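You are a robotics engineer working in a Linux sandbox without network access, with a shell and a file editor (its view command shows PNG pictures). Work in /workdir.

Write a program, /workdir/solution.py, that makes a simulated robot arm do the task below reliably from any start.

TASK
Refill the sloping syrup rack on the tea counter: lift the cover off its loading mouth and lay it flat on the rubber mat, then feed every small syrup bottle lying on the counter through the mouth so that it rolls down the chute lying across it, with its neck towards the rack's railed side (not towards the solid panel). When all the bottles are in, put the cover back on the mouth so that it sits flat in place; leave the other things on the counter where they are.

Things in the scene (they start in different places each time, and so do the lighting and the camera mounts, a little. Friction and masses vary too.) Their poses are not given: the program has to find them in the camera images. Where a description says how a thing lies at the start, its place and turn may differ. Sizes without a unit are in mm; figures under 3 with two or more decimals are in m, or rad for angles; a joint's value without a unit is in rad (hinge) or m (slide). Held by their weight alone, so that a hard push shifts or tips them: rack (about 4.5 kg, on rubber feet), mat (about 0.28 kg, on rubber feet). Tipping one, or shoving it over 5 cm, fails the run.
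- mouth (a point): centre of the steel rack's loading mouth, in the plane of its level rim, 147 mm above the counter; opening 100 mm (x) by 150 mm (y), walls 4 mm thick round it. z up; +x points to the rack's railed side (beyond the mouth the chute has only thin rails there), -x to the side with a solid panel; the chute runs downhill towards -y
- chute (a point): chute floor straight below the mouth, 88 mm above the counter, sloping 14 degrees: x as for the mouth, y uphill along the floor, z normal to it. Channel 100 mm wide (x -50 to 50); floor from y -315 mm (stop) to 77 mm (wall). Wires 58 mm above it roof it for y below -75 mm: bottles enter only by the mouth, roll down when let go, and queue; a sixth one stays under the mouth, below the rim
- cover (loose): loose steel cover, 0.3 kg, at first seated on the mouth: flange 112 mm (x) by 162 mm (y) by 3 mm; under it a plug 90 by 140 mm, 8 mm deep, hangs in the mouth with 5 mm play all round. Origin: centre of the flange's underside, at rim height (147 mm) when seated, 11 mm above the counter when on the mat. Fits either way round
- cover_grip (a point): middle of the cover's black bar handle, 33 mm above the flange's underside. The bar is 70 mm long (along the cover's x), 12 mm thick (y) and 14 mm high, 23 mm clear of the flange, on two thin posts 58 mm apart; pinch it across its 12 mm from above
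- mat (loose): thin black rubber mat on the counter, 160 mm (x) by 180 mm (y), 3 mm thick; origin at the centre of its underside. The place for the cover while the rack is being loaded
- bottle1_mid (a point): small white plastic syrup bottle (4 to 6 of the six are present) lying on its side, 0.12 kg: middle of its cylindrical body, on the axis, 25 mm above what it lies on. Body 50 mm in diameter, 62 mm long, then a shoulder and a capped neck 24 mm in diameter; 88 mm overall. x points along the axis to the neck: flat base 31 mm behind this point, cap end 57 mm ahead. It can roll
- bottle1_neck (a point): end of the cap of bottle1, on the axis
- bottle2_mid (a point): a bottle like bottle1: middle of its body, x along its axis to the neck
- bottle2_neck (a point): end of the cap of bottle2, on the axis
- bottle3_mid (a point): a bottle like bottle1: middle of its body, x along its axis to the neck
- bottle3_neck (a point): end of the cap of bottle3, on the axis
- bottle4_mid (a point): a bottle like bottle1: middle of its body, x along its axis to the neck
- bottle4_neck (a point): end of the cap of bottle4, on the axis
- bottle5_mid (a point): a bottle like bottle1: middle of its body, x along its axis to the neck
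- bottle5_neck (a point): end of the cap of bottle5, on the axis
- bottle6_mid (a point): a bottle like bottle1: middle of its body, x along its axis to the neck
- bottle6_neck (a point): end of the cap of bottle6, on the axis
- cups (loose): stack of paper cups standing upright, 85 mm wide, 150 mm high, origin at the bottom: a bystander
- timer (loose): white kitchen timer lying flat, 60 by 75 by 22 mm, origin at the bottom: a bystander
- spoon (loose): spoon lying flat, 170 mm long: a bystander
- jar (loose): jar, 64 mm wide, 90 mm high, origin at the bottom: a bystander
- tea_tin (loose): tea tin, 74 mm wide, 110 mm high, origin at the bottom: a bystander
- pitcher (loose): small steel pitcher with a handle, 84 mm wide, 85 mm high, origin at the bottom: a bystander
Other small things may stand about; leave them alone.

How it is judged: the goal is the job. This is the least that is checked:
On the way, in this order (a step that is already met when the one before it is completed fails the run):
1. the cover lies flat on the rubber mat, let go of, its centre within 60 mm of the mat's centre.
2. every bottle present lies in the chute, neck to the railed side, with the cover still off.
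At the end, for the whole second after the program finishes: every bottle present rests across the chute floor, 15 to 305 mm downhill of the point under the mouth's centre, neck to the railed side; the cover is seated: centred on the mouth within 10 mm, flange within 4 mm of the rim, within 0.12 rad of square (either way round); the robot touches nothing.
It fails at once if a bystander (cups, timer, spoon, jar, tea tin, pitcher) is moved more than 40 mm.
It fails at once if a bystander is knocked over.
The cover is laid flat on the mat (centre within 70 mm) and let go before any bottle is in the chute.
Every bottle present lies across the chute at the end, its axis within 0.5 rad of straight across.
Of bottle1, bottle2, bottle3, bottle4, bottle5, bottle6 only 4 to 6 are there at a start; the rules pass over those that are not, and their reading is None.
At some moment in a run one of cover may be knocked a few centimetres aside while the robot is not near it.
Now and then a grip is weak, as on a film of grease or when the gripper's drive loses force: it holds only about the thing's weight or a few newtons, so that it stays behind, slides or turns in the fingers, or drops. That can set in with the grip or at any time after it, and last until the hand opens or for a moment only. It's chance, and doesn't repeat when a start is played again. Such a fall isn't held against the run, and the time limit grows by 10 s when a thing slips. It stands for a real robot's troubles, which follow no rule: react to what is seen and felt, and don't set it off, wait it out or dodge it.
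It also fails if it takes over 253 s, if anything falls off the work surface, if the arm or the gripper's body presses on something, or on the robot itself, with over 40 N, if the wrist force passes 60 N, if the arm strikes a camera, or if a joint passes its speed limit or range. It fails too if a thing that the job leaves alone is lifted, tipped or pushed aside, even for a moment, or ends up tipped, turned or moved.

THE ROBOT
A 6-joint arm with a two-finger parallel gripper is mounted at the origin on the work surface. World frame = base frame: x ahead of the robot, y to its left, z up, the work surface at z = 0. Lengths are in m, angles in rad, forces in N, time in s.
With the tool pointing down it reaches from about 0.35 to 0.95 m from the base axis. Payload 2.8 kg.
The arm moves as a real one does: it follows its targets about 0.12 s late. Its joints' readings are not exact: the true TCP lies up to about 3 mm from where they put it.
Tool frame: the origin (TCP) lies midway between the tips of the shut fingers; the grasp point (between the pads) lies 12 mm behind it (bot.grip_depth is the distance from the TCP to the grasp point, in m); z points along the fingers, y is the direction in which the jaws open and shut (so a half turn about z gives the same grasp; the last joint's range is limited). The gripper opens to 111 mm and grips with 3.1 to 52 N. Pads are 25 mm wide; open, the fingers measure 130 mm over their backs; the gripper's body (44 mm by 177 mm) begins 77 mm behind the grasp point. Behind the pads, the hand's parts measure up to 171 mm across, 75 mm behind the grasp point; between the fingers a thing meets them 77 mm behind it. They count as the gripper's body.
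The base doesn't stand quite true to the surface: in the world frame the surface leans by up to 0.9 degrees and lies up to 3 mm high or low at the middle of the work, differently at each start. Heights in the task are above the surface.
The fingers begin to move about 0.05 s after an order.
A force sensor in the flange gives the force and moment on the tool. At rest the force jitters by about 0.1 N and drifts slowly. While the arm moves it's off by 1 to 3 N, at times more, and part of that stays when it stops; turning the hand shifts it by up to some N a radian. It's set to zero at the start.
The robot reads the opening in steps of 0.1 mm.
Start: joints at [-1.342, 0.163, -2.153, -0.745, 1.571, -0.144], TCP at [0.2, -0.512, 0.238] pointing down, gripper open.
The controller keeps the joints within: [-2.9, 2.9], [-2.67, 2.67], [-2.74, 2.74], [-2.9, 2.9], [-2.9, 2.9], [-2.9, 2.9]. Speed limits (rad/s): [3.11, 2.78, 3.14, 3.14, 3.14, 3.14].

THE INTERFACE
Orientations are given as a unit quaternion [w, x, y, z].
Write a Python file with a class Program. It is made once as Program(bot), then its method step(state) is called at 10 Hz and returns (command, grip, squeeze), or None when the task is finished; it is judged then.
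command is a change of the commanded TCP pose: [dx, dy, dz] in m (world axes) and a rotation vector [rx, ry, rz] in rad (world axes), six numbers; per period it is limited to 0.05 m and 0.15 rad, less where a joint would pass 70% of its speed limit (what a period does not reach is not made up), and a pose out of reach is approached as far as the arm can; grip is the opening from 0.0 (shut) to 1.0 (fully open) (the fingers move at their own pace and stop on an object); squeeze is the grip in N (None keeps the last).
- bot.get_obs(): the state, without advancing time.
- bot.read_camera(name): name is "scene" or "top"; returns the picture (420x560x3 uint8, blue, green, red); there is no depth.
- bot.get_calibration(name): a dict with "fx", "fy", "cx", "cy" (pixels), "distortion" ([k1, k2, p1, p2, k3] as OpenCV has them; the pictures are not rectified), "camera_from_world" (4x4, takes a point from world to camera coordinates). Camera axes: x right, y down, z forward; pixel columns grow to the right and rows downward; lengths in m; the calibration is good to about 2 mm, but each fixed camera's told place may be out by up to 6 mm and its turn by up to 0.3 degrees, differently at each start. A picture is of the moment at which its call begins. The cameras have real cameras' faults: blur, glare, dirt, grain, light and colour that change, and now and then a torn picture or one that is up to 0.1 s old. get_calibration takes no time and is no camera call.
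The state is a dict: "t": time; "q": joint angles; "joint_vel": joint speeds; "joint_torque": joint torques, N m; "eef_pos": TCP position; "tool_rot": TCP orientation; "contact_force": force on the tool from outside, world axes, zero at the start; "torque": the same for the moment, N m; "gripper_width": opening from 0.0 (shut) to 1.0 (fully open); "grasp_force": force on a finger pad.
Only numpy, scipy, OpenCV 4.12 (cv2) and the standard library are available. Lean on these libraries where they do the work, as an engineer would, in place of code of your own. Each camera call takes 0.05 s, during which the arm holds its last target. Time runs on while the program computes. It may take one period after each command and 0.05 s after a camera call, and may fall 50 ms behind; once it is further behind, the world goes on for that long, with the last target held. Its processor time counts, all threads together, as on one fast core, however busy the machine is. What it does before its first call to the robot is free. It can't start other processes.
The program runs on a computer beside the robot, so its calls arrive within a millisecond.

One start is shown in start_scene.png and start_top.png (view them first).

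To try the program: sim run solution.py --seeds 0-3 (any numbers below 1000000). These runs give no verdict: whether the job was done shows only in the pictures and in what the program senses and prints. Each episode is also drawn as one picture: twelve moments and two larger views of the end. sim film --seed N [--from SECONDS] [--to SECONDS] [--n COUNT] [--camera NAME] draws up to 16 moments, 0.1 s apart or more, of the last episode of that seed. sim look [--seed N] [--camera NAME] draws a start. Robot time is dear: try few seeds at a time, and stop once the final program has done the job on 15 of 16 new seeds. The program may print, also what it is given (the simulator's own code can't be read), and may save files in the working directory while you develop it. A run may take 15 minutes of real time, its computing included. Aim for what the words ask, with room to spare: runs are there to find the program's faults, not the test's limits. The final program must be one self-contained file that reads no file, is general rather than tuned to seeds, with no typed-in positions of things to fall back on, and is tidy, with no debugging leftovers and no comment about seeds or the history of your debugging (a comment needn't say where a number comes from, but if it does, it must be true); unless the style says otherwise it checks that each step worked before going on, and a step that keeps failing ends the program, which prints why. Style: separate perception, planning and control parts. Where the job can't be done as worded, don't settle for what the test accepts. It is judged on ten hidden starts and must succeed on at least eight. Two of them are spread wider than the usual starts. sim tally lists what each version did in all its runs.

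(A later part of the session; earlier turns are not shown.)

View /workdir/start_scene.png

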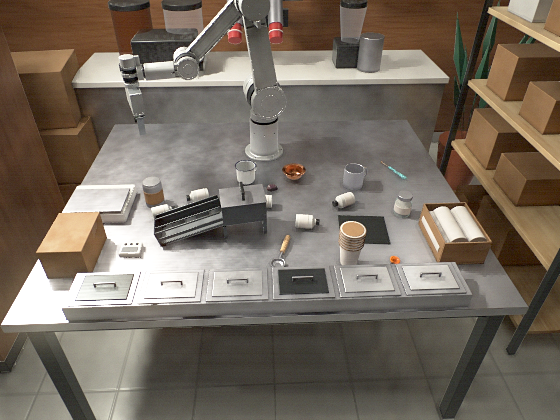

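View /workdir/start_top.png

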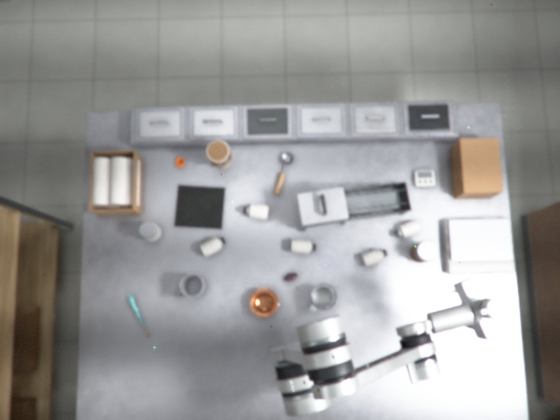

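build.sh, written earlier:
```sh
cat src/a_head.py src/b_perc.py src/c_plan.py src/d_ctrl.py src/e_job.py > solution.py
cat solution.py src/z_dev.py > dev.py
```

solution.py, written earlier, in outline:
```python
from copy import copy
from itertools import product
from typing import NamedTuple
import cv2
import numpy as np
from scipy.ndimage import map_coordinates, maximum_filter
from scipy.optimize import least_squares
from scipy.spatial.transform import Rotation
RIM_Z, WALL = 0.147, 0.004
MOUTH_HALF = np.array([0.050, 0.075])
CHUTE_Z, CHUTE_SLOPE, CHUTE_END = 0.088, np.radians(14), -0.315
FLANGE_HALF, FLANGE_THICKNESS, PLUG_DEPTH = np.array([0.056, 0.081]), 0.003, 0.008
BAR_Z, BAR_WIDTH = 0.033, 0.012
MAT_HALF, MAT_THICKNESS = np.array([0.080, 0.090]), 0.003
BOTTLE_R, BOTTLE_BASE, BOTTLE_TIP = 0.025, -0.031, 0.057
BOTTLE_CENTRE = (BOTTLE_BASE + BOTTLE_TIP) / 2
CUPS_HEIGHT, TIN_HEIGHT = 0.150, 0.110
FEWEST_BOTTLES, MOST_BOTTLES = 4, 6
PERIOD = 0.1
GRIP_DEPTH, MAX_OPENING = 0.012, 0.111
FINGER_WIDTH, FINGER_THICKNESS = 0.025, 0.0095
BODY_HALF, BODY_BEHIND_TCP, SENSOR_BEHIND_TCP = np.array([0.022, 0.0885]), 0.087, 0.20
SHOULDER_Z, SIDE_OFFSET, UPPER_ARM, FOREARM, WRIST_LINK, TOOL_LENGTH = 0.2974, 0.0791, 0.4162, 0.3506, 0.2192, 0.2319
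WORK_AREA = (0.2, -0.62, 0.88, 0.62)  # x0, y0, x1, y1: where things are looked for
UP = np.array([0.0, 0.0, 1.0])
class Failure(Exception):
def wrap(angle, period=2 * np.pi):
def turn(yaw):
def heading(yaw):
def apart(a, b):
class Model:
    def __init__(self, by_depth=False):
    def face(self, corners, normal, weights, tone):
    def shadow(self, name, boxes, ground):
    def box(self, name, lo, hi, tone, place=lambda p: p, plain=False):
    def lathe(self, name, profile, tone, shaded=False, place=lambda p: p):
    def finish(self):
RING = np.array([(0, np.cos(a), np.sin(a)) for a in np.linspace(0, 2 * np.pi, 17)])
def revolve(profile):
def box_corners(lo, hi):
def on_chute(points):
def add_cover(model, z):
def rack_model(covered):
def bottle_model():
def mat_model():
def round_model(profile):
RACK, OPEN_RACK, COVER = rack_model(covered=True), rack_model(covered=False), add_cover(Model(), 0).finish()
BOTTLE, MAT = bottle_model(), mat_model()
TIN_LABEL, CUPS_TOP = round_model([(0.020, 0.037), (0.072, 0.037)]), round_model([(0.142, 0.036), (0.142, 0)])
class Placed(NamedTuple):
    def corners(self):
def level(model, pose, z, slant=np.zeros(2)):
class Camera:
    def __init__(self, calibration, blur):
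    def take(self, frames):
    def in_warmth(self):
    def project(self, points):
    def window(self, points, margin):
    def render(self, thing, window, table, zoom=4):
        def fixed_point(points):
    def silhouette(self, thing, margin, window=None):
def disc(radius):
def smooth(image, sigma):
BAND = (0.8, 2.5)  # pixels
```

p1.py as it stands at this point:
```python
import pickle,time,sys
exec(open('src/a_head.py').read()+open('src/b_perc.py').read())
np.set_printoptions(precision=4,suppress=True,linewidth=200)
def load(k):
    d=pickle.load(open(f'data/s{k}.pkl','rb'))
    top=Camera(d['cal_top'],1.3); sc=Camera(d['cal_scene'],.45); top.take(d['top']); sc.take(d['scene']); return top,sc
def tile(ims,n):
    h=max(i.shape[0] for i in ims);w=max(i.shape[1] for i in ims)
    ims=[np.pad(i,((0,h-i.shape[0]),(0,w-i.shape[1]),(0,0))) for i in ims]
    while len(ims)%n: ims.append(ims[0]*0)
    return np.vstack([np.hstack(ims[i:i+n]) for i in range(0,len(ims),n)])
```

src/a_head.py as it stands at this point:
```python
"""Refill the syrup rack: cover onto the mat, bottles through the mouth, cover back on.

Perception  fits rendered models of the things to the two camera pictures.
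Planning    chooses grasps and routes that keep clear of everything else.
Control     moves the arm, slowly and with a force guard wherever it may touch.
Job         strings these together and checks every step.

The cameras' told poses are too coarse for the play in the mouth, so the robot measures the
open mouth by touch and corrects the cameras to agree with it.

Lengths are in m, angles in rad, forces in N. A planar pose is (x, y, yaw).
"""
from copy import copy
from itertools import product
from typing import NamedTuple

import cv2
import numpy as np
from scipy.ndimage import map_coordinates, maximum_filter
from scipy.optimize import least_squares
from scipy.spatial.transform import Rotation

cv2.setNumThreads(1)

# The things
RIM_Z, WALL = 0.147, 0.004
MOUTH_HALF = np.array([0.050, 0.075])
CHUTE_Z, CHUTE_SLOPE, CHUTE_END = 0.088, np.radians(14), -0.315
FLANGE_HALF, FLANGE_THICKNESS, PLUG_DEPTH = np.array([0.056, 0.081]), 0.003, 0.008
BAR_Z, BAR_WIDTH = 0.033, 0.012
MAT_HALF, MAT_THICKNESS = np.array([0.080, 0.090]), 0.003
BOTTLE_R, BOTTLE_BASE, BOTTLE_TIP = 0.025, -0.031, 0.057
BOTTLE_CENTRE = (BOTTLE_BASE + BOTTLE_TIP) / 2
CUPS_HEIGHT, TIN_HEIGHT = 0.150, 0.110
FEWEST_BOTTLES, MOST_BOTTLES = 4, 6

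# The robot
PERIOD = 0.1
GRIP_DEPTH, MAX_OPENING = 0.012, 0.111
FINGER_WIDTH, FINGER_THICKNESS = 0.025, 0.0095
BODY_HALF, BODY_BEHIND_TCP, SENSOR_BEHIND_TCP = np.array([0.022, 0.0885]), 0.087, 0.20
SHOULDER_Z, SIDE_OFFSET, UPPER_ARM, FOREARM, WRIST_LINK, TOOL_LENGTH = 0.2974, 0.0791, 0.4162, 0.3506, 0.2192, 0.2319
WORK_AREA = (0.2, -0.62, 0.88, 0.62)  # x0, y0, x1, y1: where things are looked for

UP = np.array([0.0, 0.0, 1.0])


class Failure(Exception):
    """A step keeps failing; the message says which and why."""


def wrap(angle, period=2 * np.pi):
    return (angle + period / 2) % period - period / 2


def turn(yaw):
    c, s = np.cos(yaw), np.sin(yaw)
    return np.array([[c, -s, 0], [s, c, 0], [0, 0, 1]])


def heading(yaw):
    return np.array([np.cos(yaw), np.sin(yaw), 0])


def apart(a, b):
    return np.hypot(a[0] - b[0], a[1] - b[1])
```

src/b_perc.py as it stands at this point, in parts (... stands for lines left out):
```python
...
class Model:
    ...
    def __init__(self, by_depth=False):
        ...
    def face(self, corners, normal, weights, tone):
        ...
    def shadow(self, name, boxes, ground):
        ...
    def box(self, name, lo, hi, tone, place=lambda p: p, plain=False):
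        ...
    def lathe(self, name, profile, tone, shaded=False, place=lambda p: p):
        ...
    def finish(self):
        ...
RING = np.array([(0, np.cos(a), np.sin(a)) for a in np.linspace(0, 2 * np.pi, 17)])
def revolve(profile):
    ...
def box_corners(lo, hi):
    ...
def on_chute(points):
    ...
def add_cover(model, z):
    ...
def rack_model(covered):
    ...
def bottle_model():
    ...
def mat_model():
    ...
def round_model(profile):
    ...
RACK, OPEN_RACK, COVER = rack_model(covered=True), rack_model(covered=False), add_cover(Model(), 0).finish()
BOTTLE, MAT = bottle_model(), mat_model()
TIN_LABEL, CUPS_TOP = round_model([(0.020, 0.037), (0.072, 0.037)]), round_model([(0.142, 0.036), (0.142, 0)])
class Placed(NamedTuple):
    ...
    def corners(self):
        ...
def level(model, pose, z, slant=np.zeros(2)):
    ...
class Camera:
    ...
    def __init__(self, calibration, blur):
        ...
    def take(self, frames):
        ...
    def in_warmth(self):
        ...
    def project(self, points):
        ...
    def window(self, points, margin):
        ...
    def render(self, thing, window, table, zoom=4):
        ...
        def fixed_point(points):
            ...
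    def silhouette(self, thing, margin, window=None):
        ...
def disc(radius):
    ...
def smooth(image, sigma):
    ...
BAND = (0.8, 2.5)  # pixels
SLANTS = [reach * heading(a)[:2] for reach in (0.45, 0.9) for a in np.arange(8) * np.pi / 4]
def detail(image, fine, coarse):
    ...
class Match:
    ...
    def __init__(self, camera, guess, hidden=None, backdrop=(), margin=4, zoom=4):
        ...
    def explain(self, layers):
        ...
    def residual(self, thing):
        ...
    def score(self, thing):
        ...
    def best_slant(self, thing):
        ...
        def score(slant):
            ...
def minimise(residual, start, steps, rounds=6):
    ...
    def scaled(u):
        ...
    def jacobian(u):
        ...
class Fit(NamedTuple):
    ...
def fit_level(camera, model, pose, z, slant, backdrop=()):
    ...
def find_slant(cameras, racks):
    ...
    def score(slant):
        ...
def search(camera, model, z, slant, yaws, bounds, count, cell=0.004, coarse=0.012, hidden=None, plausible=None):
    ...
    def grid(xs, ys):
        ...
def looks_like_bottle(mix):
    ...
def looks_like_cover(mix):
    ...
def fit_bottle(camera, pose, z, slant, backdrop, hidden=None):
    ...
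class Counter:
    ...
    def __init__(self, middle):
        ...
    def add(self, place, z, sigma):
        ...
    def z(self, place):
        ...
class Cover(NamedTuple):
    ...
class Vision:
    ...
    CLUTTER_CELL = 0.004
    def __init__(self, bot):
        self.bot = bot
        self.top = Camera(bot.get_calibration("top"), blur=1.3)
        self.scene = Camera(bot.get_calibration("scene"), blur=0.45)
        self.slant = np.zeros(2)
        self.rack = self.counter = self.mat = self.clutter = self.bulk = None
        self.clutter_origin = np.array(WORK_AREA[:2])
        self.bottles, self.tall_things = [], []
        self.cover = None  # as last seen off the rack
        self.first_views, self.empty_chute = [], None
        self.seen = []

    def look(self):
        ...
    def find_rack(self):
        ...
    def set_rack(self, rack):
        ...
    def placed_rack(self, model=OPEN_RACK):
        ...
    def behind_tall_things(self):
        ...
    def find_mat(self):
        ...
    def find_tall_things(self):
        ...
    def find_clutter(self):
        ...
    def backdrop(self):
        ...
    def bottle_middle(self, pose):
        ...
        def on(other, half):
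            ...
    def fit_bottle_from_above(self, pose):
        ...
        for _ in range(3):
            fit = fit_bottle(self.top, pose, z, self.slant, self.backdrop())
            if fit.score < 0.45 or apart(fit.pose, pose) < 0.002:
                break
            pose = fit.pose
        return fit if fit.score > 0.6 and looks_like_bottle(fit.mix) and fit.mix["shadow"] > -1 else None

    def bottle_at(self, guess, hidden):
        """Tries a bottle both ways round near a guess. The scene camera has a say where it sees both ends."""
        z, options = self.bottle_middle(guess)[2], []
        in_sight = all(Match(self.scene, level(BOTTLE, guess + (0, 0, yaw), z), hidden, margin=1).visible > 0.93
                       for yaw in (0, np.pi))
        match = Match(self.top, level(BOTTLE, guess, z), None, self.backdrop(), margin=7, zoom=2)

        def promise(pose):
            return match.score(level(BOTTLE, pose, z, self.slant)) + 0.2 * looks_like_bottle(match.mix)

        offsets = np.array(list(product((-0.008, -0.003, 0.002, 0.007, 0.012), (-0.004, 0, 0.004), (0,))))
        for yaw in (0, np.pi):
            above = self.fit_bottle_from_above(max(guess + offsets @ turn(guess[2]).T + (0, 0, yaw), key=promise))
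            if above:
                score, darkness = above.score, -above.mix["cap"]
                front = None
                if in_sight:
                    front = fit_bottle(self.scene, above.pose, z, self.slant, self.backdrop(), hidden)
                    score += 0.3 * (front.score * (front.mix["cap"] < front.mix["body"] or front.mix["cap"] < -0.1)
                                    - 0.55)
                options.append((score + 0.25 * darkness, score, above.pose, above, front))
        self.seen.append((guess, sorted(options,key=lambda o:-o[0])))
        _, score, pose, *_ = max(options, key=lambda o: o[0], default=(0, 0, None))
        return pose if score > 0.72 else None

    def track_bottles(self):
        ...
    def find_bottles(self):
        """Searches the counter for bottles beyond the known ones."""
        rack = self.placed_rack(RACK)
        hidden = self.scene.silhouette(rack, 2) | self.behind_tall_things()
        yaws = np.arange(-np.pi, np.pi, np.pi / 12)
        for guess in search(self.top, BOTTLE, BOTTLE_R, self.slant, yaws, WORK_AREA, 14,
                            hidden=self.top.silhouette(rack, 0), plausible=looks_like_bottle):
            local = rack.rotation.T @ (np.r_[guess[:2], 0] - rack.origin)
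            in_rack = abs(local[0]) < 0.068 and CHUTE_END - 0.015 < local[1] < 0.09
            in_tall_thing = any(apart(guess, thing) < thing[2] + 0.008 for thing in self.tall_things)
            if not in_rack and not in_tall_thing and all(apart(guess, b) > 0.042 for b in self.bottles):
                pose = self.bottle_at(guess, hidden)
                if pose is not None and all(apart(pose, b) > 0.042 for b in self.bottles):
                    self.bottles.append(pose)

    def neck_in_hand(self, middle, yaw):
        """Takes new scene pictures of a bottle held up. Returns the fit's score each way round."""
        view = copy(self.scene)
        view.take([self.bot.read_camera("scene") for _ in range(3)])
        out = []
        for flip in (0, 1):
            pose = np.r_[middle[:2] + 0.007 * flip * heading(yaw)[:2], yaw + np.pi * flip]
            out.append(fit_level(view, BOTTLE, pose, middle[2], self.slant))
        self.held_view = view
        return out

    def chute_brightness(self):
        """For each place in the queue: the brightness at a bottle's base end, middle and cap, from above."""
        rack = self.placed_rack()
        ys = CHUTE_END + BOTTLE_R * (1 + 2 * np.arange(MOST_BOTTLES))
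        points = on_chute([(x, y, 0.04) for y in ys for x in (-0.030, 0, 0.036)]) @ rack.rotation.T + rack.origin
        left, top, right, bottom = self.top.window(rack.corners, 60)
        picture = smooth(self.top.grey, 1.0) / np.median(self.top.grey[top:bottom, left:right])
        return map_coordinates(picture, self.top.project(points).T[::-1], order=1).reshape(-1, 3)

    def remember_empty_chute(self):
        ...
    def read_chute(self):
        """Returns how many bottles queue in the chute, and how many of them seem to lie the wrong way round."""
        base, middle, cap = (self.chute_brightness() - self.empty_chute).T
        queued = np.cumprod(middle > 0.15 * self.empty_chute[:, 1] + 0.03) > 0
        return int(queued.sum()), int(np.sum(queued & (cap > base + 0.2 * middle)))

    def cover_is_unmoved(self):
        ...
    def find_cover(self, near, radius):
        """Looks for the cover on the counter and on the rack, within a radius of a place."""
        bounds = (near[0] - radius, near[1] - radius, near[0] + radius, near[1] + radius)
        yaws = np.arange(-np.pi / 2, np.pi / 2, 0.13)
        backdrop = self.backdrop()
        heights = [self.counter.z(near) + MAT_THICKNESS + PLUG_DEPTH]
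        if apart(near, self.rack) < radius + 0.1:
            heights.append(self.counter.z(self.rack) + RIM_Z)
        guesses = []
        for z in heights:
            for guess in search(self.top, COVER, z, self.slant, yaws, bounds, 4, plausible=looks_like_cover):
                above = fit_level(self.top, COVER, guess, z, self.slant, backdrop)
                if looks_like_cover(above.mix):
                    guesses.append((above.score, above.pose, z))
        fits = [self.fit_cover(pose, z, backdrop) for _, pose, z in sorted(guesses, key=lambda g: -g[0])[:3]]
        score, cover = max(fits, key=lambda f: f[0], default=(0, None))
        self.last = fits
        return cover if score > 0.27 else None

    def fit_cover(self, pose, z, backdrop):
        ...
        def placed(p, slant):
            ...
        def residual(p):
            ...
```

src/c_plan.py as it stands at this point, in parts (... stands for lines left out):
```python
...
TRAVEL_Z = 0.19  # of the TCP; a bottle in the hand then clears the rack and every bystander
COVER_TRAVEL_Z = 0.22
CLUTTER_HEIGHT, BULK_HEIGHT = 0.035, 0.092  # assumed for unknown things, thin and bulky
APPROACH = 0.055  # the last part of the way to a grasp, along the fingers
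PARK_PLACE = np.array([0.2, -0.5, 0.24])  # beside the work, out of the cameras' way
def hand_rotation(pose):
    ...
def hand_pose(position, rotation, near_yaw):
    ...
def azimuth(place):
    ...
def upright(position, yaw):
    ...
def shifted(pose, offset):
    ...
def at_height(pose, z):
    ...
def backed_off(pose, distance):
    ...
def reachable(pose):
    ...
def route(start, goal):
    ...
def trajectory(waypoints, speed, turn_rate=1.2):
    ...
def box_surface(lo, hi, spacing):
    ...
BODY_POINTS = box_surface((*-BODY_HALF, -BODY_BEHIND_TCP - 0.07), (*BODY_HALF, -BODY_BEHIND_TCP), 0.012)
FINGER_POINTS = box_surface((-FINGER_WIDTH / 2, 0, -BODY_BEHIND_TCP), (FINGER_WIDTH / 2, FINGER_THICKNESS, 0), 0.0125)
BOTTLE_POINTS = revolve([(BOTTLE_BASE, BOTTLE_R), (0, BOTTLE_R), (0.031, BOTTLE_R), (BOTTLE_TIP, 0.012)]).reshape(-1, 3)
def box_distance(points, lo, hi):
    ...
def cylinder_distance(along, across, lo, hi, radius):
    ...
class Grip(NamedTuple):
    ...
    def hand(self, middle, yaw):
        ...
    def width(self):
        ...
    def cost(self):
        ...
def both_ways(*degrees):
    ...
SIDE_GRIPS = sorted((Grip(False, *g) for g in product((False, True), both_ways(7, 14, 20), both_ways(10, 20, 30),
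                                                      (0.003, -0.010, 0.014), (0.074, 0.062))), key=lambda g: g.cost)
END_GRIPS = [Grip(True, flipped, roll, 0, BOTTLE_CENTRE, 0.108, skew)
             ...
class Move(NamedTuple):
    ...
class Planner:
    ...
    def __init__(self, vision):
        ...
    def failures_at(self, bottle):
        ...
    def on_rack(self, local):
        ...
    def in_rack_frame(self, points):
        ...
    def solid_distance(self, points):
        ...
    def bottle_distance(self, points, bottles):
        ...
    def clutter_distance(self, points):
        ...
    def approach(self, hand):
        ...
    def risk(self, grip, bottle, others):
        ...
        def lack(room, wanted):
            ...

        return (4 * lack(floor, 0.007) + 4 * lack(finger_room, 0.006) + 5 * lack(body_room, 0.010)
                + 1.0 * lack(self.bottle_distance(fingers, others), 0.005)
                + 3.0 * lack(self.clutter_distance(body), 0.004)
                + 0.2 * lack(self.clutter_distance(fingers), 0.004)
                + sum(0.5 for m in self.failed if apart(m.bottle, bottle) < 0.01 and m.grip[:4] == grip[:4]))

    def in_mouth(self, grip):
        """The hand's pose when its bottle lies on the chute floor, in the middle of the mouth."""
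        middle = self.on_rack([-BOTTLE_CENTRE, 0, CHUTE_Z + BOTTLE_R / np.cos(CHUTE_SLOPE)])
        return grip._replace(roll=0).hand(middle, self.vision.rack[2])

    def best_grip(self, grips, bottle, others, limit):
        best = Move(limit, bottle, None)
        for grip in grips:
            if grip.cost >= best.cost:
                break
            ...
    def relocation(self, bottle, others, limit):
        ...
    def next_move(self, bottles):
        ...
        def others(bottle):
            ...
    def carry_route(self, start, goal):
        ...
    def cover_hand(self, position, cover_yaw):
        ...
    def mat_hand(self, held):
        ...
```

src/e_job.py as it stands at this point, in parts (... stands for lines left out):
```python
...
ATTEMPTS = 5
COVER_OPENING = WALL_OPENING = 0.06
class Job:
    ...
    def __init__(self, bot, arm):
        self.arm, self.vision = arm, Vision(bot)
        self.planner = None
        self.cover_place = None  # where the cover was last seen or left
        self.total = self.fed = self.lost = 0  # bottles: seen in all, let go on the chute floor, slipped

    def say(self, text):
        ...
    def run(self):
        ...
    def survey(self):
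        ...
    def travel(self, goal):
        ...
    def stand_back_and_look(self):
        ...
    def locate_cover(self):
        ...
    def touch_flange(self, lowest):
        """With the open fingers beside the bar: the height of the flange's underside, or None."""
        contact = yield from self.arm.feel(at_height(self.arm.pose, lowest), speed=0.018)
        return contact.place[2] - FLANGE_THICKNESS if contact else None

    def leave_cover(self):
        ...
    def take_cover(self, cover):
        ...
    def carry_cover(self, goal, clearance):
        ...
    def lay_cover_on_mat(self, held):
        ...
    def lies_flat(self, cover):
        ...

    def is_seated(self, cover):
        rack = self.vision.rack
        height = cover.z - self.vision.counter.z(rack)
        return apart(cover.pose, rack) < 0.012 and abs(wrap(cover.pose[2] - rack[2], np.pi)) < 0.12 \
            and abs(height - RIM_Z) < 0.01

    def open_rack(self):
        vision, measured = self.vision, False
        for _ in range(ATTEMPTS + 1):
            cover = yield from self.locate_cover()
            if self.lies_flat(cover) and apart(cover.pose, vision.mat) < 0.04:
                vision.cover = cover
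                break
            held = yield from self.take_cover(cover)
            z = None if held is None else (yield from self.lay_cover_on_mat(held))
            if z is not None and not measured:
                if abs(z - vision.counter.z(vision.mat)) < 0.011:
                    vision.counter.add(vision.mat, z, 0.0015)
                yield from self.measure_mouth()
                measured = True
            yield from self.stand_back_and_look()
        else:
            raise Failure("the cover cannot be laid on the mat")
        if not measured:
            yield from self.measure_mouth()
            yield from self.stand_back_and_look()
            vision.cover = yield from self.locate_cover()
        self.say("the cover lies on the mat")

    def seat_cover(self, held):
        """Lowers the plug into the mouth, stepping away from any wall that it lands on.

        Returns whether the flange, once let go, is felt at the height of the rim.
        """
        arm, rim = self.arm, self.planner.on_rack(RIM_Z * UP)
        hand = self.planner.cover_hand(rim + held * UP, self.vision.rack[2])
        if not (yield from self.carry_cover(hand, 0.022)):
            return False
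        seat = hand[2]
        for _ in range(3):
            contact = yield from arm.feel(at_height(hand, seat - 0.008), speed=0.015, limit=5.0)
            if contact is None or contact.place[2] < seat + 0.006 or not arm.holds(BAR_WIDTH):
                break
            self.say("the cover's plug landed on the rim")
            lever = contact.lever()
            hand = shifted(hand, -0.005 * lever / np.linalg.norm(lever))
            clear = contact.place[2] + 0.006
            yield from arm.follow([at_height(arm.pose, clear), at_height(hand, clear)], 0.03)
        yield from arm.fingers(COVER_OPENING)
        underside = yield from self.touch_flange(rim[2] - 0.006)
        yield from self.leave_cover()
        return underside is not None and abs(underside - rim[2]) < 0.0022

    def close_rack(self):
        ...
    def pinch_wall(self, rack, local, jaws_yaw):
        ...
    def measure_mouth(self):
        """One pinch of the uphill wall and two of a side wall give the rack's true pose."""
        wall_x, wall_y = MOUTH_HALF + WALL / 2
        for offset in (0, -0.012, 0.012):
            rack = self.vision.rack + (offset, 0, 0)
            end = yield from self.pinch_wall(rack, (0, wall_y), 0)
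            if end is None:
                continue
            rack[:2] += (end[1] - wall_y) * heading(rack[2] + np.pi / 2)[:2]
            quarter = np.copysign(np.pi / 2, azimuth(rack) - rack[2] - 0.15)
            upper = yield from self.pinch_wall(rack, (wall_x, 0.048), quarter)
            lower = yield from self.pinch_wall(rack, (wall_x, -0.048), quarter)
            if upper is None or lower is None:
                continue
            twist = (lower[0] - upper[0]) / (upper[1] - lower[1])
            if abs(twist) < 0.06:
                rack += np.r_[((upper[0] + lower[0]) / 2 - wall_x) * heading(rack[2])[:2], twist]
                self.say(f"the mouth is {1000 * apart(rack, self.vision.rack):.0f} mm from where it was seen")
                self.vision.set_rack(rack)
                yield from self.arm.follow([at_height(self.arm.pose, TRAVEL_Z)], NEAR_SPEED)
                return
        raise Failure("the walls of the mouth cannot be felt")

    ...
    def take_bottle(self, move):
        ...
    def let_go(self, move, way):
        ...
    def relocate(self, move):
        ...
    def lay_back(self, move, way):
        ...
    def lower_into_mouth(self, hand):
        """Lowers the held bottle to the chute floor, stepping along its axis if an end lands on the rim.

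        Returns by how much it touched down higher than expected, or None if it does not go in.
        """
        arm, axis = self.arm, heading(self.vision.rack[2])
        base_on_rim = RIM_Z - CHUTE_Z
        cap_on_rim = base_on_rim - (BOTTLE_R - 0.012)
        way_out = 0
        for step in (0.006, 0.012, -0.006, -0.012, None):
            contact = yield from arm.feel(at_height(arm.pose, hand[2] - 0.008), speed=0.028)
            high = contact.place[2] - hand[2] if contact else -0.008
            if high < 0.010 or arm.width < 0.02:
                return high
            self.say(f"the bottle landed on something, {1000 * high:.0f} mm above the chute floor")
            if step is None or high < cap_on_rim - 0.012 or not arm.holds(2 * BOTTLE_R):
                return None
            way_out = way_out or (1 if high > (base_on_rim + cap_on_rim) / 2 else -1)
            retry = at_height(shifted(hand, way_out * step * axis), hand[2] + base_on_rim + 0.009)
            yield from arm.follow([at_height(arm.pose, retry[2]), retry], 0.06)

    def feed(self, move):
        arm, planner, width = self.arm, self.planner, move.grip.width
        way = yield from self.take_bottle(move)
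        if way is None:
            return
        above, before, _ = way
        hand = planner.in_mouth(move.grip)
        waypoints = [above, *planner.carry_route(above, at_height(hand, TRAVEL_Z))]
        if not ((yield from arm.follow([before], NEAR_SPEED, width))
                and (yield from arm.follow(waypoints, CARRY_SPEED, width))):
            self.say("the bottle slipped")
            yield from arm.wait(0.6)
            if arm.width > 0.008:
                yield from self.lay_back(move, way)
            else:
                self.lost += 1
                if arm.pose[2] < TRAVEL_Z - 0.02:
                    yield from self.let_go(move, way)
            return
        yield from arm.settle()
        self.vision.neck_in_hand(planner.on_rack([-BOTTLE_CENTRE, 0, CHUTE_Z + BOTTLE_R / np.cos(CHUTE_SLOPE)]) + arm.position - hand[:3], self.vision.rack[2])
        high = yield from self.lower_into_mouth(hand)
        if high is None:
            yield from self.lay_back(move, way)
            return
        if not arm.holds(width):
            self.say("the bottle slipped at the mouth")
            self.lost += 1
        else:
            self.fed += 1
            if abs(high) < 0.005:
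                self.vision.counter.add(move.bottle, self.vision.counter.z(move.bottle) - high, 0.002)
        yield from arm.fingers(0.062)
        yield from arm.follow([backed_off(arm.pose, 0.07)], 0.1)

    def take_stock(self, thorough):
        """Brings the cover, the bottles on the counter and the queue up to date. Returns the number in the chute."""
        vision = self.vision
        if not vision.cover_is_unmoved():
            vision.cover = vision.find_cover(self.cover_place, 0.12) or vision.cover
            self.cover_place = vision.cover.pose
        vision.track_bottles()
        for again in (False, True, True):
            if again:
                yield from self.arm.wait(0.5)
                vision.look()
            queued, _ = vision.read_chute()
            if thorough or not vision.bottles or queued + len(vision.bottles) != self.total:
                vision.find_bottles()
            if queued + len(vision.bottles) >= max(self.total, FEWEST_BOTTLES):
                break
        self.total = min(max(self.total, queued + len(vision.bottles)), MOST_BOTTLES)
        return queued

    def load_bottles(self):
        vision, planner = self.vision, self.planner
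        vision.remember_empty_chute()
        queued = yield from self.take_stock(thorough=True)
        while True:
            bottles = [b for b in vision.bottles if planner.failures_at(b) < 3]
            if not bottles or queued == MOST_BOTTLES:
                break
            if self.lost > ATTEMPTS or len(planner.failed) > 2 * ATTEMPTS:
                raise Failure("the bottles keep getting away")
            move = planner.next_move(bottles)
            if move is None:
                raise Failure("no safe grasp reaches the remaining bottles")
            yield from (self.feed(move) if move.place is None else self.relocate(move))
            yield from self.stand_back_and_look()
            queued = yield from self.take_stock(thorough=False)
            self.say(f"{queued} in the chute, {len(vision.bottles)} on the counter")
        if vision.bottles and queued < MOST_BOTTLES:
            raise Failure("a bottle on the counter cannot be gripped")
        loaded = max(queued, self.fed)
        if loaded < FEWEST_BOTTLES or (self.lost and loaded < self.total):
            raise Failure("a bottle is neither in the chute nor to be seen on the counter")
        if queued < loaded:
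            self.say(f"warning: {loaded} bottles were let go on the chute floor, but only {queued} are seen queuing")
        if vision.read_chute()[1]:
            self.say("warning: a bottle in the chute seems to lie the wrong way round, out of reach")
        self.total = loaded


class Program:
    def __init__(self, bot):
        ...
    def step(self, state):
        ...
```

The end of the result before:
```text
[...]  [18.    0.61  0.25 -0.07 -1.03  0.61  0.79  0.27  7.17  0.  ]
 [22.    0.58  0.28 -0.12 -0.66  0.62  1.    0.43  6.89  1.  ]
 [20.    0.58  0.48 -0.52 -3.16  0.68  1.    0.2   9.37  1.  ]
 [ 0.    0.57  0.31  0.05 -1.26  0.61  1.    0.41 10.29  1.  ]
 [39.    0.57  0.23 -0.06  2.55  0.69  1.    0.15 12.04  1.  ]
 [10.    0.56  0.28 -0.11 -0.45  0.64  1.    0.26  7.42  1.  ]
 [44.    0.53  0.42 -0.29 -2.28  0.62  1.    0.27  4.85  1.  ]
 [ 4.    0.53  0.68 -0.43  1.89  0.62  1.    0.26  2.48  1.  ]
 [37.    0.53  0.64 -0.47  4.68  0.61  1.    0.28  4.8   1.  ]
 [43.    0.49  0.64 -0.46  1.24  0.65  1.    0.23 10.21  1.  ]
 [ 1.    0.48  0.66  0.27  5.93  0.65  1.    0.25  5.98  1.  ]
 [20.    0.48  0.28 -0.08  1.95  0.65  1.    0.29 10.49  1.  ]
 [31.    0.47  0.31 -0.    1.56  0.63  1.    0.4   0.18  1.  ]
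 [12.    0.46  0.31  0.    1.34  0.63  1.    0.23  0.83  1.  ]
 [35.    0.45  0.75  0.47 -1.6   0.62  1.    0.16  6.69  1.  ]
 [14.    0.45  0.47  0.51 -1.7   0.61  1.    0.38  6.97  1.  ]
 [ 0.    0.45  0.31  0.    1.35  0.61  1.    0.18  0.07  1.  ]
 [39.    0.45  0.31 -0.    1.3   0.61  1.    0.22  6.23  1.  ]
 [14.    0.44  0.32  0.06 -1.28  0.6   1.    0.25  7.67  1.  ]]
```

```bash
cd /workdir && python - <<'E'
def sub(f,pairs):
    s=open(f).read()
    for a,b in pairs:
        assert s.count(a)==1,(f,a,s.count(a))
        s=s.replace(a,b)
    open(f,'w').write(s)
sub('src/a_head.py',[("where things are looked for\n","where things are looked for\nFREE_AREA = (0.24, -0.53, 0.78, 0.53)  # the part of it inside the fixtures that line the counter's edges\n")])
s=open('src/b_perc.py').read()
i=s.index("    def neck_in_hand"); j=s.index("    def chute_brightness")
s=s[:i]+'''    def held_bottle_is_reversed(self, middle, yaw):
        """Takes new scene pictures of a bottle in the hand. True if a light base shows in place of the dark cap."""
        view = copy(self.scene)
        towards = view.position - middle
        if towards @ heading(yaw) < 0.5 * np.linalg.norm(towards):
            return False
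        view.take([self.bot.read_camera("scene") for _ in range(3)])
        picture = smooth(view.grey, 0.7)

        def brightness(points):
            pixels = view.project(middle + np.array(points) @ turn(yaw).T)
            return np.median(map_coordinates(picture, pixels.T[::-1], order=1))

        cap = brightness(list(product([0.046], (-0.004, 0, 0.004), (-0.004, 0, 0.004))))
        shoulder = brightness(0.020 * RING[1:8] + [0.033, 0, 0])
        self.ratio = cap / shoulder; self.held_view = view
        return cap > 0.68 * shoulder

    def note_reversed(self, bottle):
        """This bottle's neck was misread: it is to be found afresh, the other way round."""
        self.misread = bottle
        self.bottles = [b for b in self.bottles if b is not bottle]

'''+s[j:]
open('src/b_perc.py','w').write(s)
sub('src/b_perc.py',[
("        self.seen = []\n","        self.misread = None  # a bottle pose that is known to be the wrong way round\n"),
("""            if above:
                score, darkness = above.score, -above.mix["cap"]
                front = None
""","""            if above and not self.is_misread(above.pose):
                score, darkness = above.score, -above.mix["cap"]
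"""),
("""                    score += 0.3 * (front.score * (front.mix["cap"] < front.mix["body"] or front.mix["cap"] < -0.1)
                                    - 0.55)
                options.append((score + 0.25 * darkness, score, above.pose, above, front))
        self.seen.append((guess, sorted(options,key=lambda o:-o[0])))
        _, score, pose, *_ = max(""","""                    has_cap = front.mix["cap"] < max(front.mix["body"], -0.1)
                    score += 0.3 * (front.score * has_cap - 0.55)
                options.append((score + 0.25 * darkness, score, above.pose))
        _, score, pose = max("""),
("    def bottle_at(self",'''    def is_misread(self, pose):
        wrong = self.misread
        return wrong is not None and apart(pose, wrong) < 0.025 and abs(wrap(pose[2] - wrong[2])) < 1

    def bottle_at(self'''),
("self.slant, yaws, WORK_AREA, 14,","self.slant, yaws, FREE_AREA, 12,"),
("middle > 0.15 * self.empty_chute[:, 1] + 0.03","middle > 0.35 * self.empty_chute[:, 1]"),
("        self.last = fits\n",""),
])
sub('src/c_plan.py',[
('''    def in_mouth(self, grip):
        """The hand's pose when its bottle lies on the chute floor, in the middle of the mouth."""
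        middle = self.on_rack([-BOTTLE_CENTRE, 0, CHUTE_Z + BOTTLE_R / np.cos(CHUTE_SLOPE)])
        return grip._replace(roll=0).hand(middle, self.vision.rack[2])
''','''    def under_mouth(self):
        """The middle of a bottle that lies on the chute floor, centred under the mouth."""
        return self.on_rack([-BOTTLE_CENTRE, 0, CHUTE_Z + BOTTLE_R / np.cos(CHUTE_SLOPE)])

    def in_mouth(self, grip):
        return grip._replace(roll=0).hand(self.under_mouth(), self.vision.rack[2])
''')])
s=open('src/e_job.py').read()
i=s.index("    def open_rack"); j=s.index("    def seat_cover")
s=s[:i]+'''    def is_on_mat(self, cover):
        return self.lies_flat(cover) and apart(cover.pose, self.vision.mat) < 0.045

    def put_cover_on_mat(self):
        """The mouth is measured as soon as it is open, which saves a journey."""
        vision = self.vision
        for _ in range(ATTEMPTS + 1):
            cover = yield from self.locate_cover()
            if self.is_on_mat(cover):
                vision.cover = cover
                self.say("the cover lies on the mat")
                return
            held = yield from self.take_cover(cover)
            z = None if held is None else (yield from self.lay_cover_on_mat(held))
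            if z is not None and not self.mouth_is_measured:
                if abs(z - vision.counter.z(vision.mat)) < 0.011:
                    vision.counter.add(vision.mat, z, 0.0015)
                yield from self.measure_mouth()
            yield from self.stand_back_and_look()
        raise Failure("the cover cannot be laid on the mat")

    def open_rack(self):
        yield from self.put_cover_on_mat()
        if not self.mouth_is_measured:
            yield from self.measure_mouth()
            yield from self.stand_back_and_look()
            yield from self.put_cover_on_mat()

'''+s[j:]
open('src/e_job.py','w').write(s)
sub('src/e_job.py',[
("last seen or left\n","last seen or left\n        self.mouth_is_measured = False\n"),
("                self.vision.set_rack(rack)\n","                self.vision.set_rack(rack)\n                self.mouth_is_measured = True\n"),
("lowest), speed=0.018)","lowest), speed=0.016)"),
("hand[2] - 0.008), speed=0.028)","hand[2] - 0.008), speed=0.024)"),
("""        self.vision.neck_in_hand(planner.on_rack([-BOTTLE_CENTRE, 0, CHUTE_Z + BOTTLE_R / np.cos(CHUTE_SLOPE)]) + arm.position - hand[:3], self.vision.rack[2])
        high = yield from self.lower_into_mouth(hand)
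""","""        middle = planner.under_mouth() + arm.position - hand[:3]
        if self.vision.held_bottle_is_reversed(middle, self.vision.rack[2]) and arm.holds(width):
            self.say("the bottle in the hand is the wrong way round")
            self.vision.note_reversed(move.bottle)
            high = None
        else:
            high = yield from self.lower_into_mouth(hand)
"""),
("            queued, _ = vision.read_chute()\n","            queued = min(vision.read_chute()[0], self.fed + self.lost)\n"),
("""            move = planner.next_move(bottles)
            if move is None:
                raise Failure("no safe grasp reaches the remaining bottles")
            yield from (self.feed(move) if move.place is None else self.relocate(move))
            yield from self.stand_back_and_look()
""","""            if self.is_on_mat(vision.cover):
                move = planner.next_move(bottles)
                if move is None:
                    raise Failure("no safe grasp reaches the remaining bottles")
                yield from (self.feed(move) if move.place is None else self.relocate(move))
                yield from self.stand_back_and_look()
            else:
                self.say("the cover has been knocked aside")
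                yield from self.put_cover_on_mat()
"""),
])
s=open('src/z_dev.py').read()
i=s.index("        nh="); j=s.index("        nm=")
s=s[:i]+'''        nh=v.held_bottle_is_reversed
        def neck(m,y):
            r=nh(m,y); print('       cap ratio %.2f'%v.ratio); s.d.setdefault('held',[]).append((m,y,v.held_view.colour.astype('uint8'),v.scene.position)); return r
        v.held_bottle_is_reversed=neck
'''+s[j:]
open('src/z_dev.py','w').write(s)
E
sh build.sh; python -c "import solution"
```

```bash
cd /workdir && cat > src/z_inj.py <<'E'

_Q=Program
class Program(_Q):
    def __init__(s,bot):
        super().__init__(bot); s.n=0; s.open=0; s.done=set(); s.mode=int(s.name)%2; print('mode',s.mode)
        nm=Planner.next_move; v=s.job.vision
        def next_move(p,B):
            m=nm(p,B)
            if s.mode==0 and 'flip' not in s.done and m.place is None:
                s.done.add('flip'); m.bottle[:]=m.bottle+np.r_[.007*heading(m.bottle[2])[:2],np.pi]; print('INJECT flip'); m=nm(p,[m.bottle])
            return m
        Planner.next_move=next_move
    def step(s,st):
        c=super().step(st)
        if c is None: return c
        a=s.arm; j=s.job; r=j.vision.rack
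        def drop(k):
            if k not in s.done: s.done.add(k); s.open=2; s.w=a.width; print('INJECT',k,st['t'],a.position)
        if r is not None and a.opening==0:
            d=apart(a.position,r)
            if j.fed==1 and a.holds(.05) and a.position[2]>.17 and d<(.2 if s.mode==0 else .13): drop('bottle')
            if s.mode==1 and j.fed==0 and a.holds(.012) and .2<d: drop('cover')
            if s.mode==0 and j.fed>3 and a.holds(.012) and d<.004 and a.position[2]<.215: drop('cover2')
        if s.open: s.open-=1; return c[0],(s.w+.012)/.111,c[2]
        return c
E
cat dev.py src/z_inj.py > inj.py; time sim run inj.py --seeds 203-205
```

```text
seed 203: ran (212.82 s, 38.27 s of it while the program computed)
  peaks (forces smoothed over 0.04 s; joint_speed as a share of its limit): {'wrist_N': 40.93, 'joint_speed': 0.61}
  printed:
    id 4308
    mode 0
           set_rack (array([0.6748, 0.012 , 0.0364]),)
      4.2 s  found the rack, the mat and 4 bottles
           find_cover (array([0.6752, 0.0127, 0.0543]), 0.1483, 0.011)
           feel t=11.2 [ 1.1772  0.0005 19.8443] [-2.6  0.1 12.3] lever [-4. 34.]
           feel t=19.3 [ 0.4987 -0.152  14.0825] [-7.8 -4.5 20.3] lever [ 1. -4.]
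     35.5 s  the mouth is 3 mm from where it was seen
           set_rack (array([0.6759, 0.0092, 0.0377]),)
           find_cover (array([ 0.5078,  0.395 , -0.383 ]), 0.0117, 0.053)
           feel t=47.3 [ 1.11    0.1549 18.2671] [-8.6 -2.6 21.6] lever [-22. -37.]
           feel t=54.6 [ 1.4857  0.0411 15.339 ] [-10.4  -5.5  29.6] lever [-6. -2.]
           find_cover (array([ 0.4705,  0.344 , -0.36  ]), 0.0131, 0.056)
     59.1 s  the cover lies on the mat
           chute (0, 0) [0. 0. 0. 0. 0. 0.] [0. 0. 0. 0. 0. 0.]
           move 0.00 [ 0.4745 -0.357   0.9445] [0.    0.    0.    0.    0.003 0.074 0.   ] None
    INJECT flip
           move 0.00 [ 0.4786 -0.3513  4.0861] [0.    0.    0.    0.    0.003 0.074 0.   ] None
           cap ratio 0.96
     71.1 s  the bottle in the hand is the wrong way round
     71.1 s  laying the bottle back
           feel t=78.0 [ 1.6337 -2.1707  2.9767] [-3.1  2.9 21.1] lever [-3. 11.]
           chute (0, 0) [ 0.02 -0.    0.01  0.01  0.    0.01] [-0.    0.01  0.01 -0.01 -0.    0.01]
     81.3 s  0 in the chute, 4 on the counter
           move 0.00 [ 0.4776 -0.3597  0.9408] [0.    0.    0.    0.    0.003 0.074 0.   ] None
           cap ratio 0.84
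     92.8 s  the bottle in the hand is the wrong way round
     92.8 s  laying the bottle back
           feel t=99.1 [ 1.7376 -2.0158  2.9493] [-3.7  3.3 20. ] lever [9. 2.]
           chute (0, 0) [0.02 0.   0.   0.01 0.01 0.01] [ 0.    0.01  0.   -0.   -0.    0.01]
           chute (0, 0) [ 0.    0.01 -0.    0.01  0.01  0.01] [0.   0.01 0.01 0.   0.01 0.02]
           chute (0, 0) [0.02 0.01 0.01 0.01 0.01 0.02] [-0.    0.01 -0.   -0.01 -0.    0.01]
    107.8 s  0 in the chute, 3 on the counter
           move 0.11 [ 0.4218 -0.149   0.8035] [0.    0.    0.122 0.    0.003 0.074 0.   ] None
           cap ratio 0.84
    118.0 s  the bottle in the hand is the wrong way round
    118.0 s  laying the bottle back
           feel t=123.6 [ 2.0533 -1.5759  2.7483] [-9.3  3.5 41.5] lever [-16.  19.]
           chute (0, 0) [0.02 0.01 0.   0.01 0.01 0.01] [-0.    0.02  0.01  0.01  0.    0.01]
           chute (0, 0) [ 0.01  0.01 -0.    0.    0.01  0.  ] [-0.01  0.02  0.01 -0.   -0.01  0.01]
           chute (0, 0) [0.01 0.   0.   0.01 0.01 0.02] [-0.    0.02  0.    0.   -0.    0.01]
    132.9 s  0 in the chute, 3 on the counter
           move 0.00 [ 0.4803 -0.3622  0.9507] [0.    0.    0.    0.    0.003 0.074 0.   ] None
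           cap ratio 0.84
    143.3 s  the bottle in the hand is the wrong way round
    143.3 s  laying the bottle back
           feel t=149.6 [ 1.826  -1.9388  2.9803] [-3.   3.2 20.3] lever [-4.  6.]
           chute (0, 0) [0.04 0.01 0.01 0.01 0.01 0.02] [0.   0.02 0.01 0.   0.   0.01]
           chute (0, 0) [0.01 0.01 0.02 0.02 0.02 0.02] [0.01 0.01 0.   0.   0.   0.  ]
           chute (0, 0) [0.03 0.   0.   0.   0.   0.01] [-0.  0.  0. -0. -0.  0.]
    158.4 s  0 in the chute, 3 on the counter
           move 0.11 [ 0.4255 -0.1518  0.7988] [0.    0.    0.122 0.    0.003 0.074 0.   ] None
           cap ratio 0.84
    168.4 s  the bottle in the hand is the wrong way round
    168.4 s  laying the bottle back
           feel t=174.1 [ 2.0767 -1.5937  2.7833] [-8.9  3.7 42.6] lever [-18.  18.]
           chute (0, 0) [0.03 0.02 0.02 0.02 0.02 0.03] [-0.01  0.01  0.01  0.    0.    0.01]
           chute (0, 0) [0.02 0.01 0.01 0.01 0.02 0.02] [-0.    0.01 -0.    0.   -0.    0.01]
           chute (0, 0) [0.01 0.   0.   0.01 0.01 0.01] [-0.    0.02  0.    0.    0.    0.  ]
    183.4 s  0 in the chute, 3 on the counter
           move 0.00 [ 0.483  -0.3643  0.9462] [0.    0.    0.    0.    0.003 0.074 0.   ] None
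           cap ratio 0.83
    193.8 s  the bottle in the hand is the wrong way round
    193.8 s  laying the bottle back
           feel t=200.1 [ 0.2891 -0.4869  0.8093] [-0.8  0.5  4.4] lever [4. 4.]
           chute (0, 0) [0.01 0.01 0.01 0.01 0.01 0.01] [-0.01  0.    0.   -0.   -0.    0.01]
           chute (0, 0) [ 0.01  0.   -0.01  0.01  0.01  0.01] [-0.01  0.01 -0.    0.   -0.    0.01]
           chute (0, 0) [0.04 0.02 0.01 0.02 0.02 0.02] [-0.01  0.   -0.    0.   -0.01 -0.  ]
    209.2 s  0 in the chute, 3 on the counter
    209.2 s  giving up: the bottles keep getting away
seed 204: ran (219.07 s, 20.82 s of it while the program computed)
  peaks (forces smoothed over 0.04 s; joint_speed as a share of its limit): {'wrist_N': 36.62, 'joint_speed': 0.62}
  printed:
    id 5683
    mode 1
           set_rack (array([0.6797, 0.0106, 0.0285]),)
      4.2 s  found the rack, the mat and 5 bottles
           find_cover (array([0.6791, 0.0101, 0.0168]), 0.1484, 0.059)
           feel t=11.3 [ 1.494  -0.041  18.7521] [-4.6  0.8 14. ] lever [ 1. 27.]
    INJECT cover 15.1917 [0.5825 0.1946 0.2211]
     15.6 s  the cover slipped out of the fingers
           find_cover (array([0.5769, 0.274 , 0.0263]), 0.0118, 0.06)
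           feel t=27.9 [ 1.568   0.1762 20.3474] [-9.7 -3.3 21.7] lever [-10.  34.]
           feel t=35.2 [-0.6239 -0.4828 19.8009] [-10.6   0.5  19.8] lever [22. -2.]
     51.1 s  the mouth is 5 mm from where it was seen
           set_rack (array([0.6764, 0.0142, 0.0311]),)
           find_cover (array([ 0.4478,  0.4612, -0.3714]), 0.0174, 0.027)
           feel t=62.8 [ 0.4363 -0.0481 17.542 ] [-8.  -8.2 19.1] lever [-5. 20.]
           feel t=70.1 [-0.5446 -0.9078 15.5235] [-12.   -6.3  24.6] lever [24.  5.]
           find_cover (array([ 0.4797,  0.3931, -0.2384]), 0.0168, 0.014)
     74.7 s  the cover lies on the mat
           chute (0, 0) [0. 0. 0. 0. 0. 0.] [0. 0. 0. 0. 0. 0.]
           move 0.00 [0.4525 0.1426 0.8094] [0.    0.    0.    0.    0.003 0.074 0.   ] None
           cap ratio 0.27
           feel t=90.2 [ 1.3927 -0.7845  7.7484] [-6.9 -4.2 19.1] lever [ 3. -2.]
           chute (1, 0) [ 2.46 -0.04  0.01 -0.   -0.01  0.  ] [ 0.47 -0.02  0.03 -0.   -0.01  0.01]
     94.0 s  1 in the chute, 4 on the counter
           move 0.09 [ 0.5099 -0.122   0.6673] [0.    0.    0.    0.    0.003 0.074 0.   ] None
    INJECT bottle 101.7917 [ 0.5737 -0.0378  0.1928]
    102.0 s  the bottle slipped
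           chute (1, 0) [ 2.45 -0.05  0.02 -0.01 -0.02 -0.  ] [ 0.47 -0.02  0.01  0.02 -0.02 -0.  ]
    104.8 s  1 in the chute, 4 on the counter
           move 0.12 [ 0.3853 -0.4192  1.5172] [0.    0.    0.    0.    0.003 0.062 0.   ] None
           cap ratio 0.28
           feel t=120.5 [ 1.4124 -0.095   7.7845] [-6.1 -4.2 20.5] lever [-11.  -4.]
           chute (2, 0) [ 2.48  0.92 -0.07 -0.   -0.02 -0.01] [ 0.45  0.5  -0.03  0.01 -0.01  0.  ]
    124.2 s  2 in the chute, 3 on the counter
           move 0.16 [ 0.4809 -0.3953 -1.1939] [0.    0.    0.    0.    0.003 0.062 0.   ] None
           cap ratio 0.31
           feel t=137.5 [ 2.4367 -0.7633  7.1748] [-8.6 -4.2 29. ] lever [-1. -0.]
           chute (3, 0) [ 2.49  0.93  0.94 -0.06 -0.03  0.01] [ 0.49  0.47  0.3  -0.05  0.    0.  ]
    141.2 s  3 in the chute, 2 on the counter
           move 0.20 [ 0.5419  0.1083 -0.3204] [0.    0.    0.    0.    0.003 0.074 0.   ] None
           feel t=147.1 [ 2.1124 -0.2332  2.8835] [-6.4 -0.5 22.9] lever [23. 36.]
           cap ratio 0.32
           feel t=153.6 [ 1.5133 -0.5749 12.6933] [-5.8 -4.  19.8] lever [-6. -0.]
           chute (4, 0) [ 2.46  0.91  0.91  1.   -0.1   0.01] [ 0.48  0.47  0.33  0.47 -0.03  0.02]
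    157.3 s  4 in the chute, 1 on the counter
           move 3.22 [ 0.5666 -0.0794 -1.6999] [1.    0.    0.    0.    0.013 0.108 0.   ] [ 0.5383 -0.1077 -2.2999]
    157.3 s  moving a bottle to where the hand has room
           feel t=168.2 [ 0.5426 -0.7303  3.633 ] [-10.4   2.2  37.1] lever [2. 3.]
           chute (4, 0) [ 2.49  0.93  0.92  1.   -0.1   0.  ] [ 0.48  0.46  0.33  0.47 -0.05  0.  ]
    171.8 s  4 in the chute, 1 on the counter
           move 0.20 [ 0.5401 -0.1069 -2.4502] [0.    0.    0.    0.    0.003 0.074 0.   ] None
           cap ratio 0.30
           feel t=188.3 [ 1.1937 -0.2965  7.5109] [-5.4 -2.3 16.9] lever [12.  0.]
           chute (5, 0) [ 2.48  0.91  0.92  0.99  1.02 -0.06] [ 0.48  0.48  0.32  0.48  0.19 -0.03]
    192.0 s  5 in the chute, 0 on the counter
           chute (5, 0) [ 2.48  0.91  0.92  0.99  1.02 -0.06] [ 0.48  0.48  0.32  0.48  0.19 -0.03]
           find_cover (array([ 0.4798,  0.3932, -0.239 ]), 0.0166, 0.015)
           feel t=202.8 [ 0.5971 -0.0068 17.7402] [-9.6 -7.7 18.1] lever [ 6. 41.]
           feel t=210.8 [ 1.8559 -0.9582  6.6732] [-2.9  1.  12.4] lever [1. 6.]
           feel t=213.0 [ 1.2232 -0.898   9.1352] [-4.   0.9 13.8] lever [-1. 21.]
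           find_cover (array([0.6753, 0.0137, 0.0167]), 0.1489, 0.044)
    216.3 s  done: 5 bottles are in the rack and the cover is seated
seed 205: ran (234.41 s, 47.16 s of it while the program computed)
  peaks (forces smoothed over 0.04 s; joint_speed as a share of its limit): {'wrist_N': 30.75, 'joint_speed': 0.48}
  printed:
    id 9134
    mode 0
           set_rack (array([ 0.6244, -0.016 ,  0.0154]),)
      4.0 s  found the rack, the mat and 6 bottles
           find_cover (array([ 0.6246, -0.0166,  0.0063]), 0.1465, 0.068)
           feel t=11.0 [ 2.0218 -0.3262 19.2752] [-4.2  1.3 18.5] lever [-3. 23.]
           feel t=18.6 [ 0.1306 -0.5602 18.4953] [-10.3  -4.   24.8] lever [-5. -3.]
     34.6 s  the mouth is 2 mm from where it was seen
           set_rack (array([ 0.6244, -0.0142,  0.0162]),)
           find_cover (array([0.6013, 0.3048, 0.021 ]), 0.0156, 0.026)
     37.4 s  the cover lies on the mat
           chute (0, 0) [0. 0. 0. 0. 0. 0.] [0. 0. 0. 0. 0. 0.]
           move 0.00 [ 0.5121 -0.4475 -2.0722] [0.    0.    0.    0.    0.003 0.074 0.   ] None
    INJECT flip
           move 0.00 [ 0.5087 -0.4536  1.0694] [0.    0.    0.    0.    0.003 0.074 0.   ] None
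           cap ratio 1.00
     49.2 s  the bottle in the hand is the wrong way round
     49.2 s  laying the bottle back
           feel t=55.9 [ 1.4181 -2.1333  3.0111] [-3.3  2.8 17.1] lever [6. 8.]
           find_cover (array([0.664 , 0.3595, 0.0652]), 0.0158, 0.029)
           chute (0, 0) [ 0.01  0.01  0.01  0.    0.   -0.  ] [ 0.   -0.    0.01  0.    0.    0.01]
     59.1 s  0 in the chute, 6 on the counter
     59.1 s  the cover has been knocked aside
           find_cover (array([0.6642, 0.3594, 0.0629]), 0.016, 0.029)
           feel t=69.4 [ 1.0097  0.0946 16.5971] [-6.3 -2.3 11.3] lever [14. 16.]
           feel t=76.7 [ 0.1354 -0.8508 15.7587] [-7.7 -2.1 17.3] lever [-0. -4.]
           find_cover (array([0.6008, 0.3062, 0.0147]), 0.0156, 0.043)
     81.2 s  the cover lies on the mat
           chute (0, 0) [-0.    0.01 -0.    0.01  0.    0.  ] [ 0.01 -0.    0.01  0.   -0.01  0.01]
     81.2 s  0 in the chute, 6 on the counter
           move 0.00 [ 0.415  -0.412   0.3675] [0.    0.    0.    0.    0.003 0.074 0.   ] None
           cap ratio 0.39
           feel t=94.8 [ 2.3647 -0.6514  5.7701] [-10.1  -5.7  31.3] lever [-3. -4.]
           chute (1, 0) [1.55 0.13 0.01 0.01 0.   0.  ] [ 0.53 -0.04  0.01 -0.01 -0.01  0.01]
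     98.4 s  1 in the chute, 5 on the counter
           move 0.00 [ 0.5126 -0.4479 -2.0799] [0.    0.    0.    0.    0.003 0.074 0.   ] None
    INJECT bottle 107.5167 [ 0.5085 -0.1737  0.1892]
    107.7 s  the bottle slipped
           chute (1, 0) [1.57 0.12 0.01 0.02 0.02 0.01] [ 0.53 -0.04  0.01  0.   -0.    0.  ]
           chute (1, 0) [ 1.57  0.12  0.01  0.01  0.01 -0.  ] [ 0.54 -0.04  0.01  0.01 -0.01  0.01]
           chute (1, 0) [1.57 0.12 0.01 0.02 0.01 0.  ] [ 0.54 -0.04  0.01  0.01  0.    0.01]
    115.8 s  1 in the chute, 4 on the counter
           move 0.12 [0.413  0.3477 1.5046] [0.    0.    0.    0.    0.003 0.062 0.   ] None
           cap ratio 0.42
           feel t=131.4 [ 1.4171 -0.8957  9.0089] [-6.1 -5.1 21.3] lever [0. 8.]
           chute (2, 0) [ 1.88  0.99 -0.04  0.01  0.01 -0.  ] [ 0.44  0.53 -0.04  0.01  0.    0.01]
           chute (2, 0) [ 1.88  1.   -0.04 -0.    0.01 -0.  ] [ 0.45  0.53 -0.04  0.   -0.   -0.  ]
           chute (2, 0) [ 1.88  0.99 -0.04 -0.    0.01 -0.  ] [ 0.45  0.53 -0.04  0.01  0.    0.  ]
    140.4 s  2 in the chute, 3 on the counter
           move 0.16 [0.4903 0.0601 1.9485] [0.    0.    0.    0.175 0.003 0.074 0.   ] None
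           cap ratio 0.38
           feel t=155.8 [ 2.5007 -1.0201  7.7416] [-8.  -7.1 29.8] lever [-34.   4.]
           chute (3, 0) [ 1.86  1.01  1.1  -0.06  0.    0.01] [ 0.43  0.51  0.65 -0.04 -0.   -0.  ]
           chute (3, 0) [ 1.86  1.01  1.11 -0.05  0.    0.  ] [ 0.44  0.53  0.65 -0.04 -0.01  0.  ]
           chute (3, 0) [ 1.86  1.01  1.1  -0.05  0.    0.  ] [ 0.44  0.52  0.65 -0.04 -0.    0.  ]
    165.4 s  3 in the chute, 2 on the counter
           move 0.20 [ 0.4605 -0.2872  1.8905] [0.    0.    0.    0.    0.003 0.074 0.   ] None
           cap ratio 0.36
           feel t=180.9 [ 1.9456 -0.449   7.4109] [-7.1 -5.2 25.1] lever [-7. -2.]
           chute (4, 0) [ 1.85  1.02  1.07  1.1  -0.04 -0.01] [ 0.43  0.53  0.67  0.63 -0.04 -0.01]
           chute (4, 0) [ 1.85  1.02  1.08  1.11 -0.04 -0.02] [ 0.44  0.53  0.68  0.64 -0.04 -0.  ]
           chute (4, 0) [ 1.84  1.02  1.07  1.09 -0.05 -0.  ] [ 0.43  0.52  0.67  0.63 -0.05 -0.  ]
    190.5 s  4 in the chute, 1 on the counter
           move 1.51 [ 0.2887 -0.1411  0.9785] [0.    0.    0.349 0.    0.003 0.062 0.   ] None
           feel t=196.2 [12.9268 -9.3224 42.1098] [ 1.3 -1.4  4.9] lever [-106.   86.]
    196.2 s  the hand met something on its way to a bottle
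           chute (4, 0) [ 1.84  1.02  1.07  1.1  -0.04 -0.01] [ 0.43  0.53  0.68  0.64 -0.04  0.  ]
           chute (4, 0) [ 1.85  1.02  1.08  1.11 -0.04 -0.01] [ 0.44  0.54  0.68  0.64 -0.05  0.  ]
           chute (4, 0) [ 1.85  1.02  1.07  1.1  -0.04 -0.01] [ 0.43  0.53  0.68  0.63 -0.05 -0.  ]
    205.5 s  4 in the chute, 1 on the counter
           move 1.96 [ 0.2863 -0.1396  0.961 ] [0.    0.    0.244 0.349 0.014 0.062 0.   ] None
           cap ratio 0.42
           feel t=220.1 [ 2.4141 -1.1738 12.2067] [-7.8 -4.4 28.9] lever [-63.  -1.]
           chute (5, 0) [ 1.84  1.    1.06  1.1   0.93 -0.07] [ 0.43  0.56  0.7   0.64  0.11 -0.04]
           chute (5, 0) [ 1.84  1.    1.06  1.1   0.93 -0.07] [ 0.43  0.57  0.69  0.63  0.11 -0.06]
           chute (5, 0) [ 1.83  0.99  1.06  1.1   0.92 -0.08] [ 0.43  0.56  0.7   0.64  0.11 -0.05]
    230.2 s  5 in the chute, 0 on the counter
    230.2 s  giving up: a bottle is neither in the chute nor to be seen on the counter
seed 203 drawn, picture: /workdir/pics/film_58_203.png
seed 204 drawn, picture: /workdir/pics/film_58_204.png
seed 205 drawn, picture: /workdir/pics/film_58_205.png
3 run

real	10m15.300s
user	0m0.050s
sys	0m0.009s
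```

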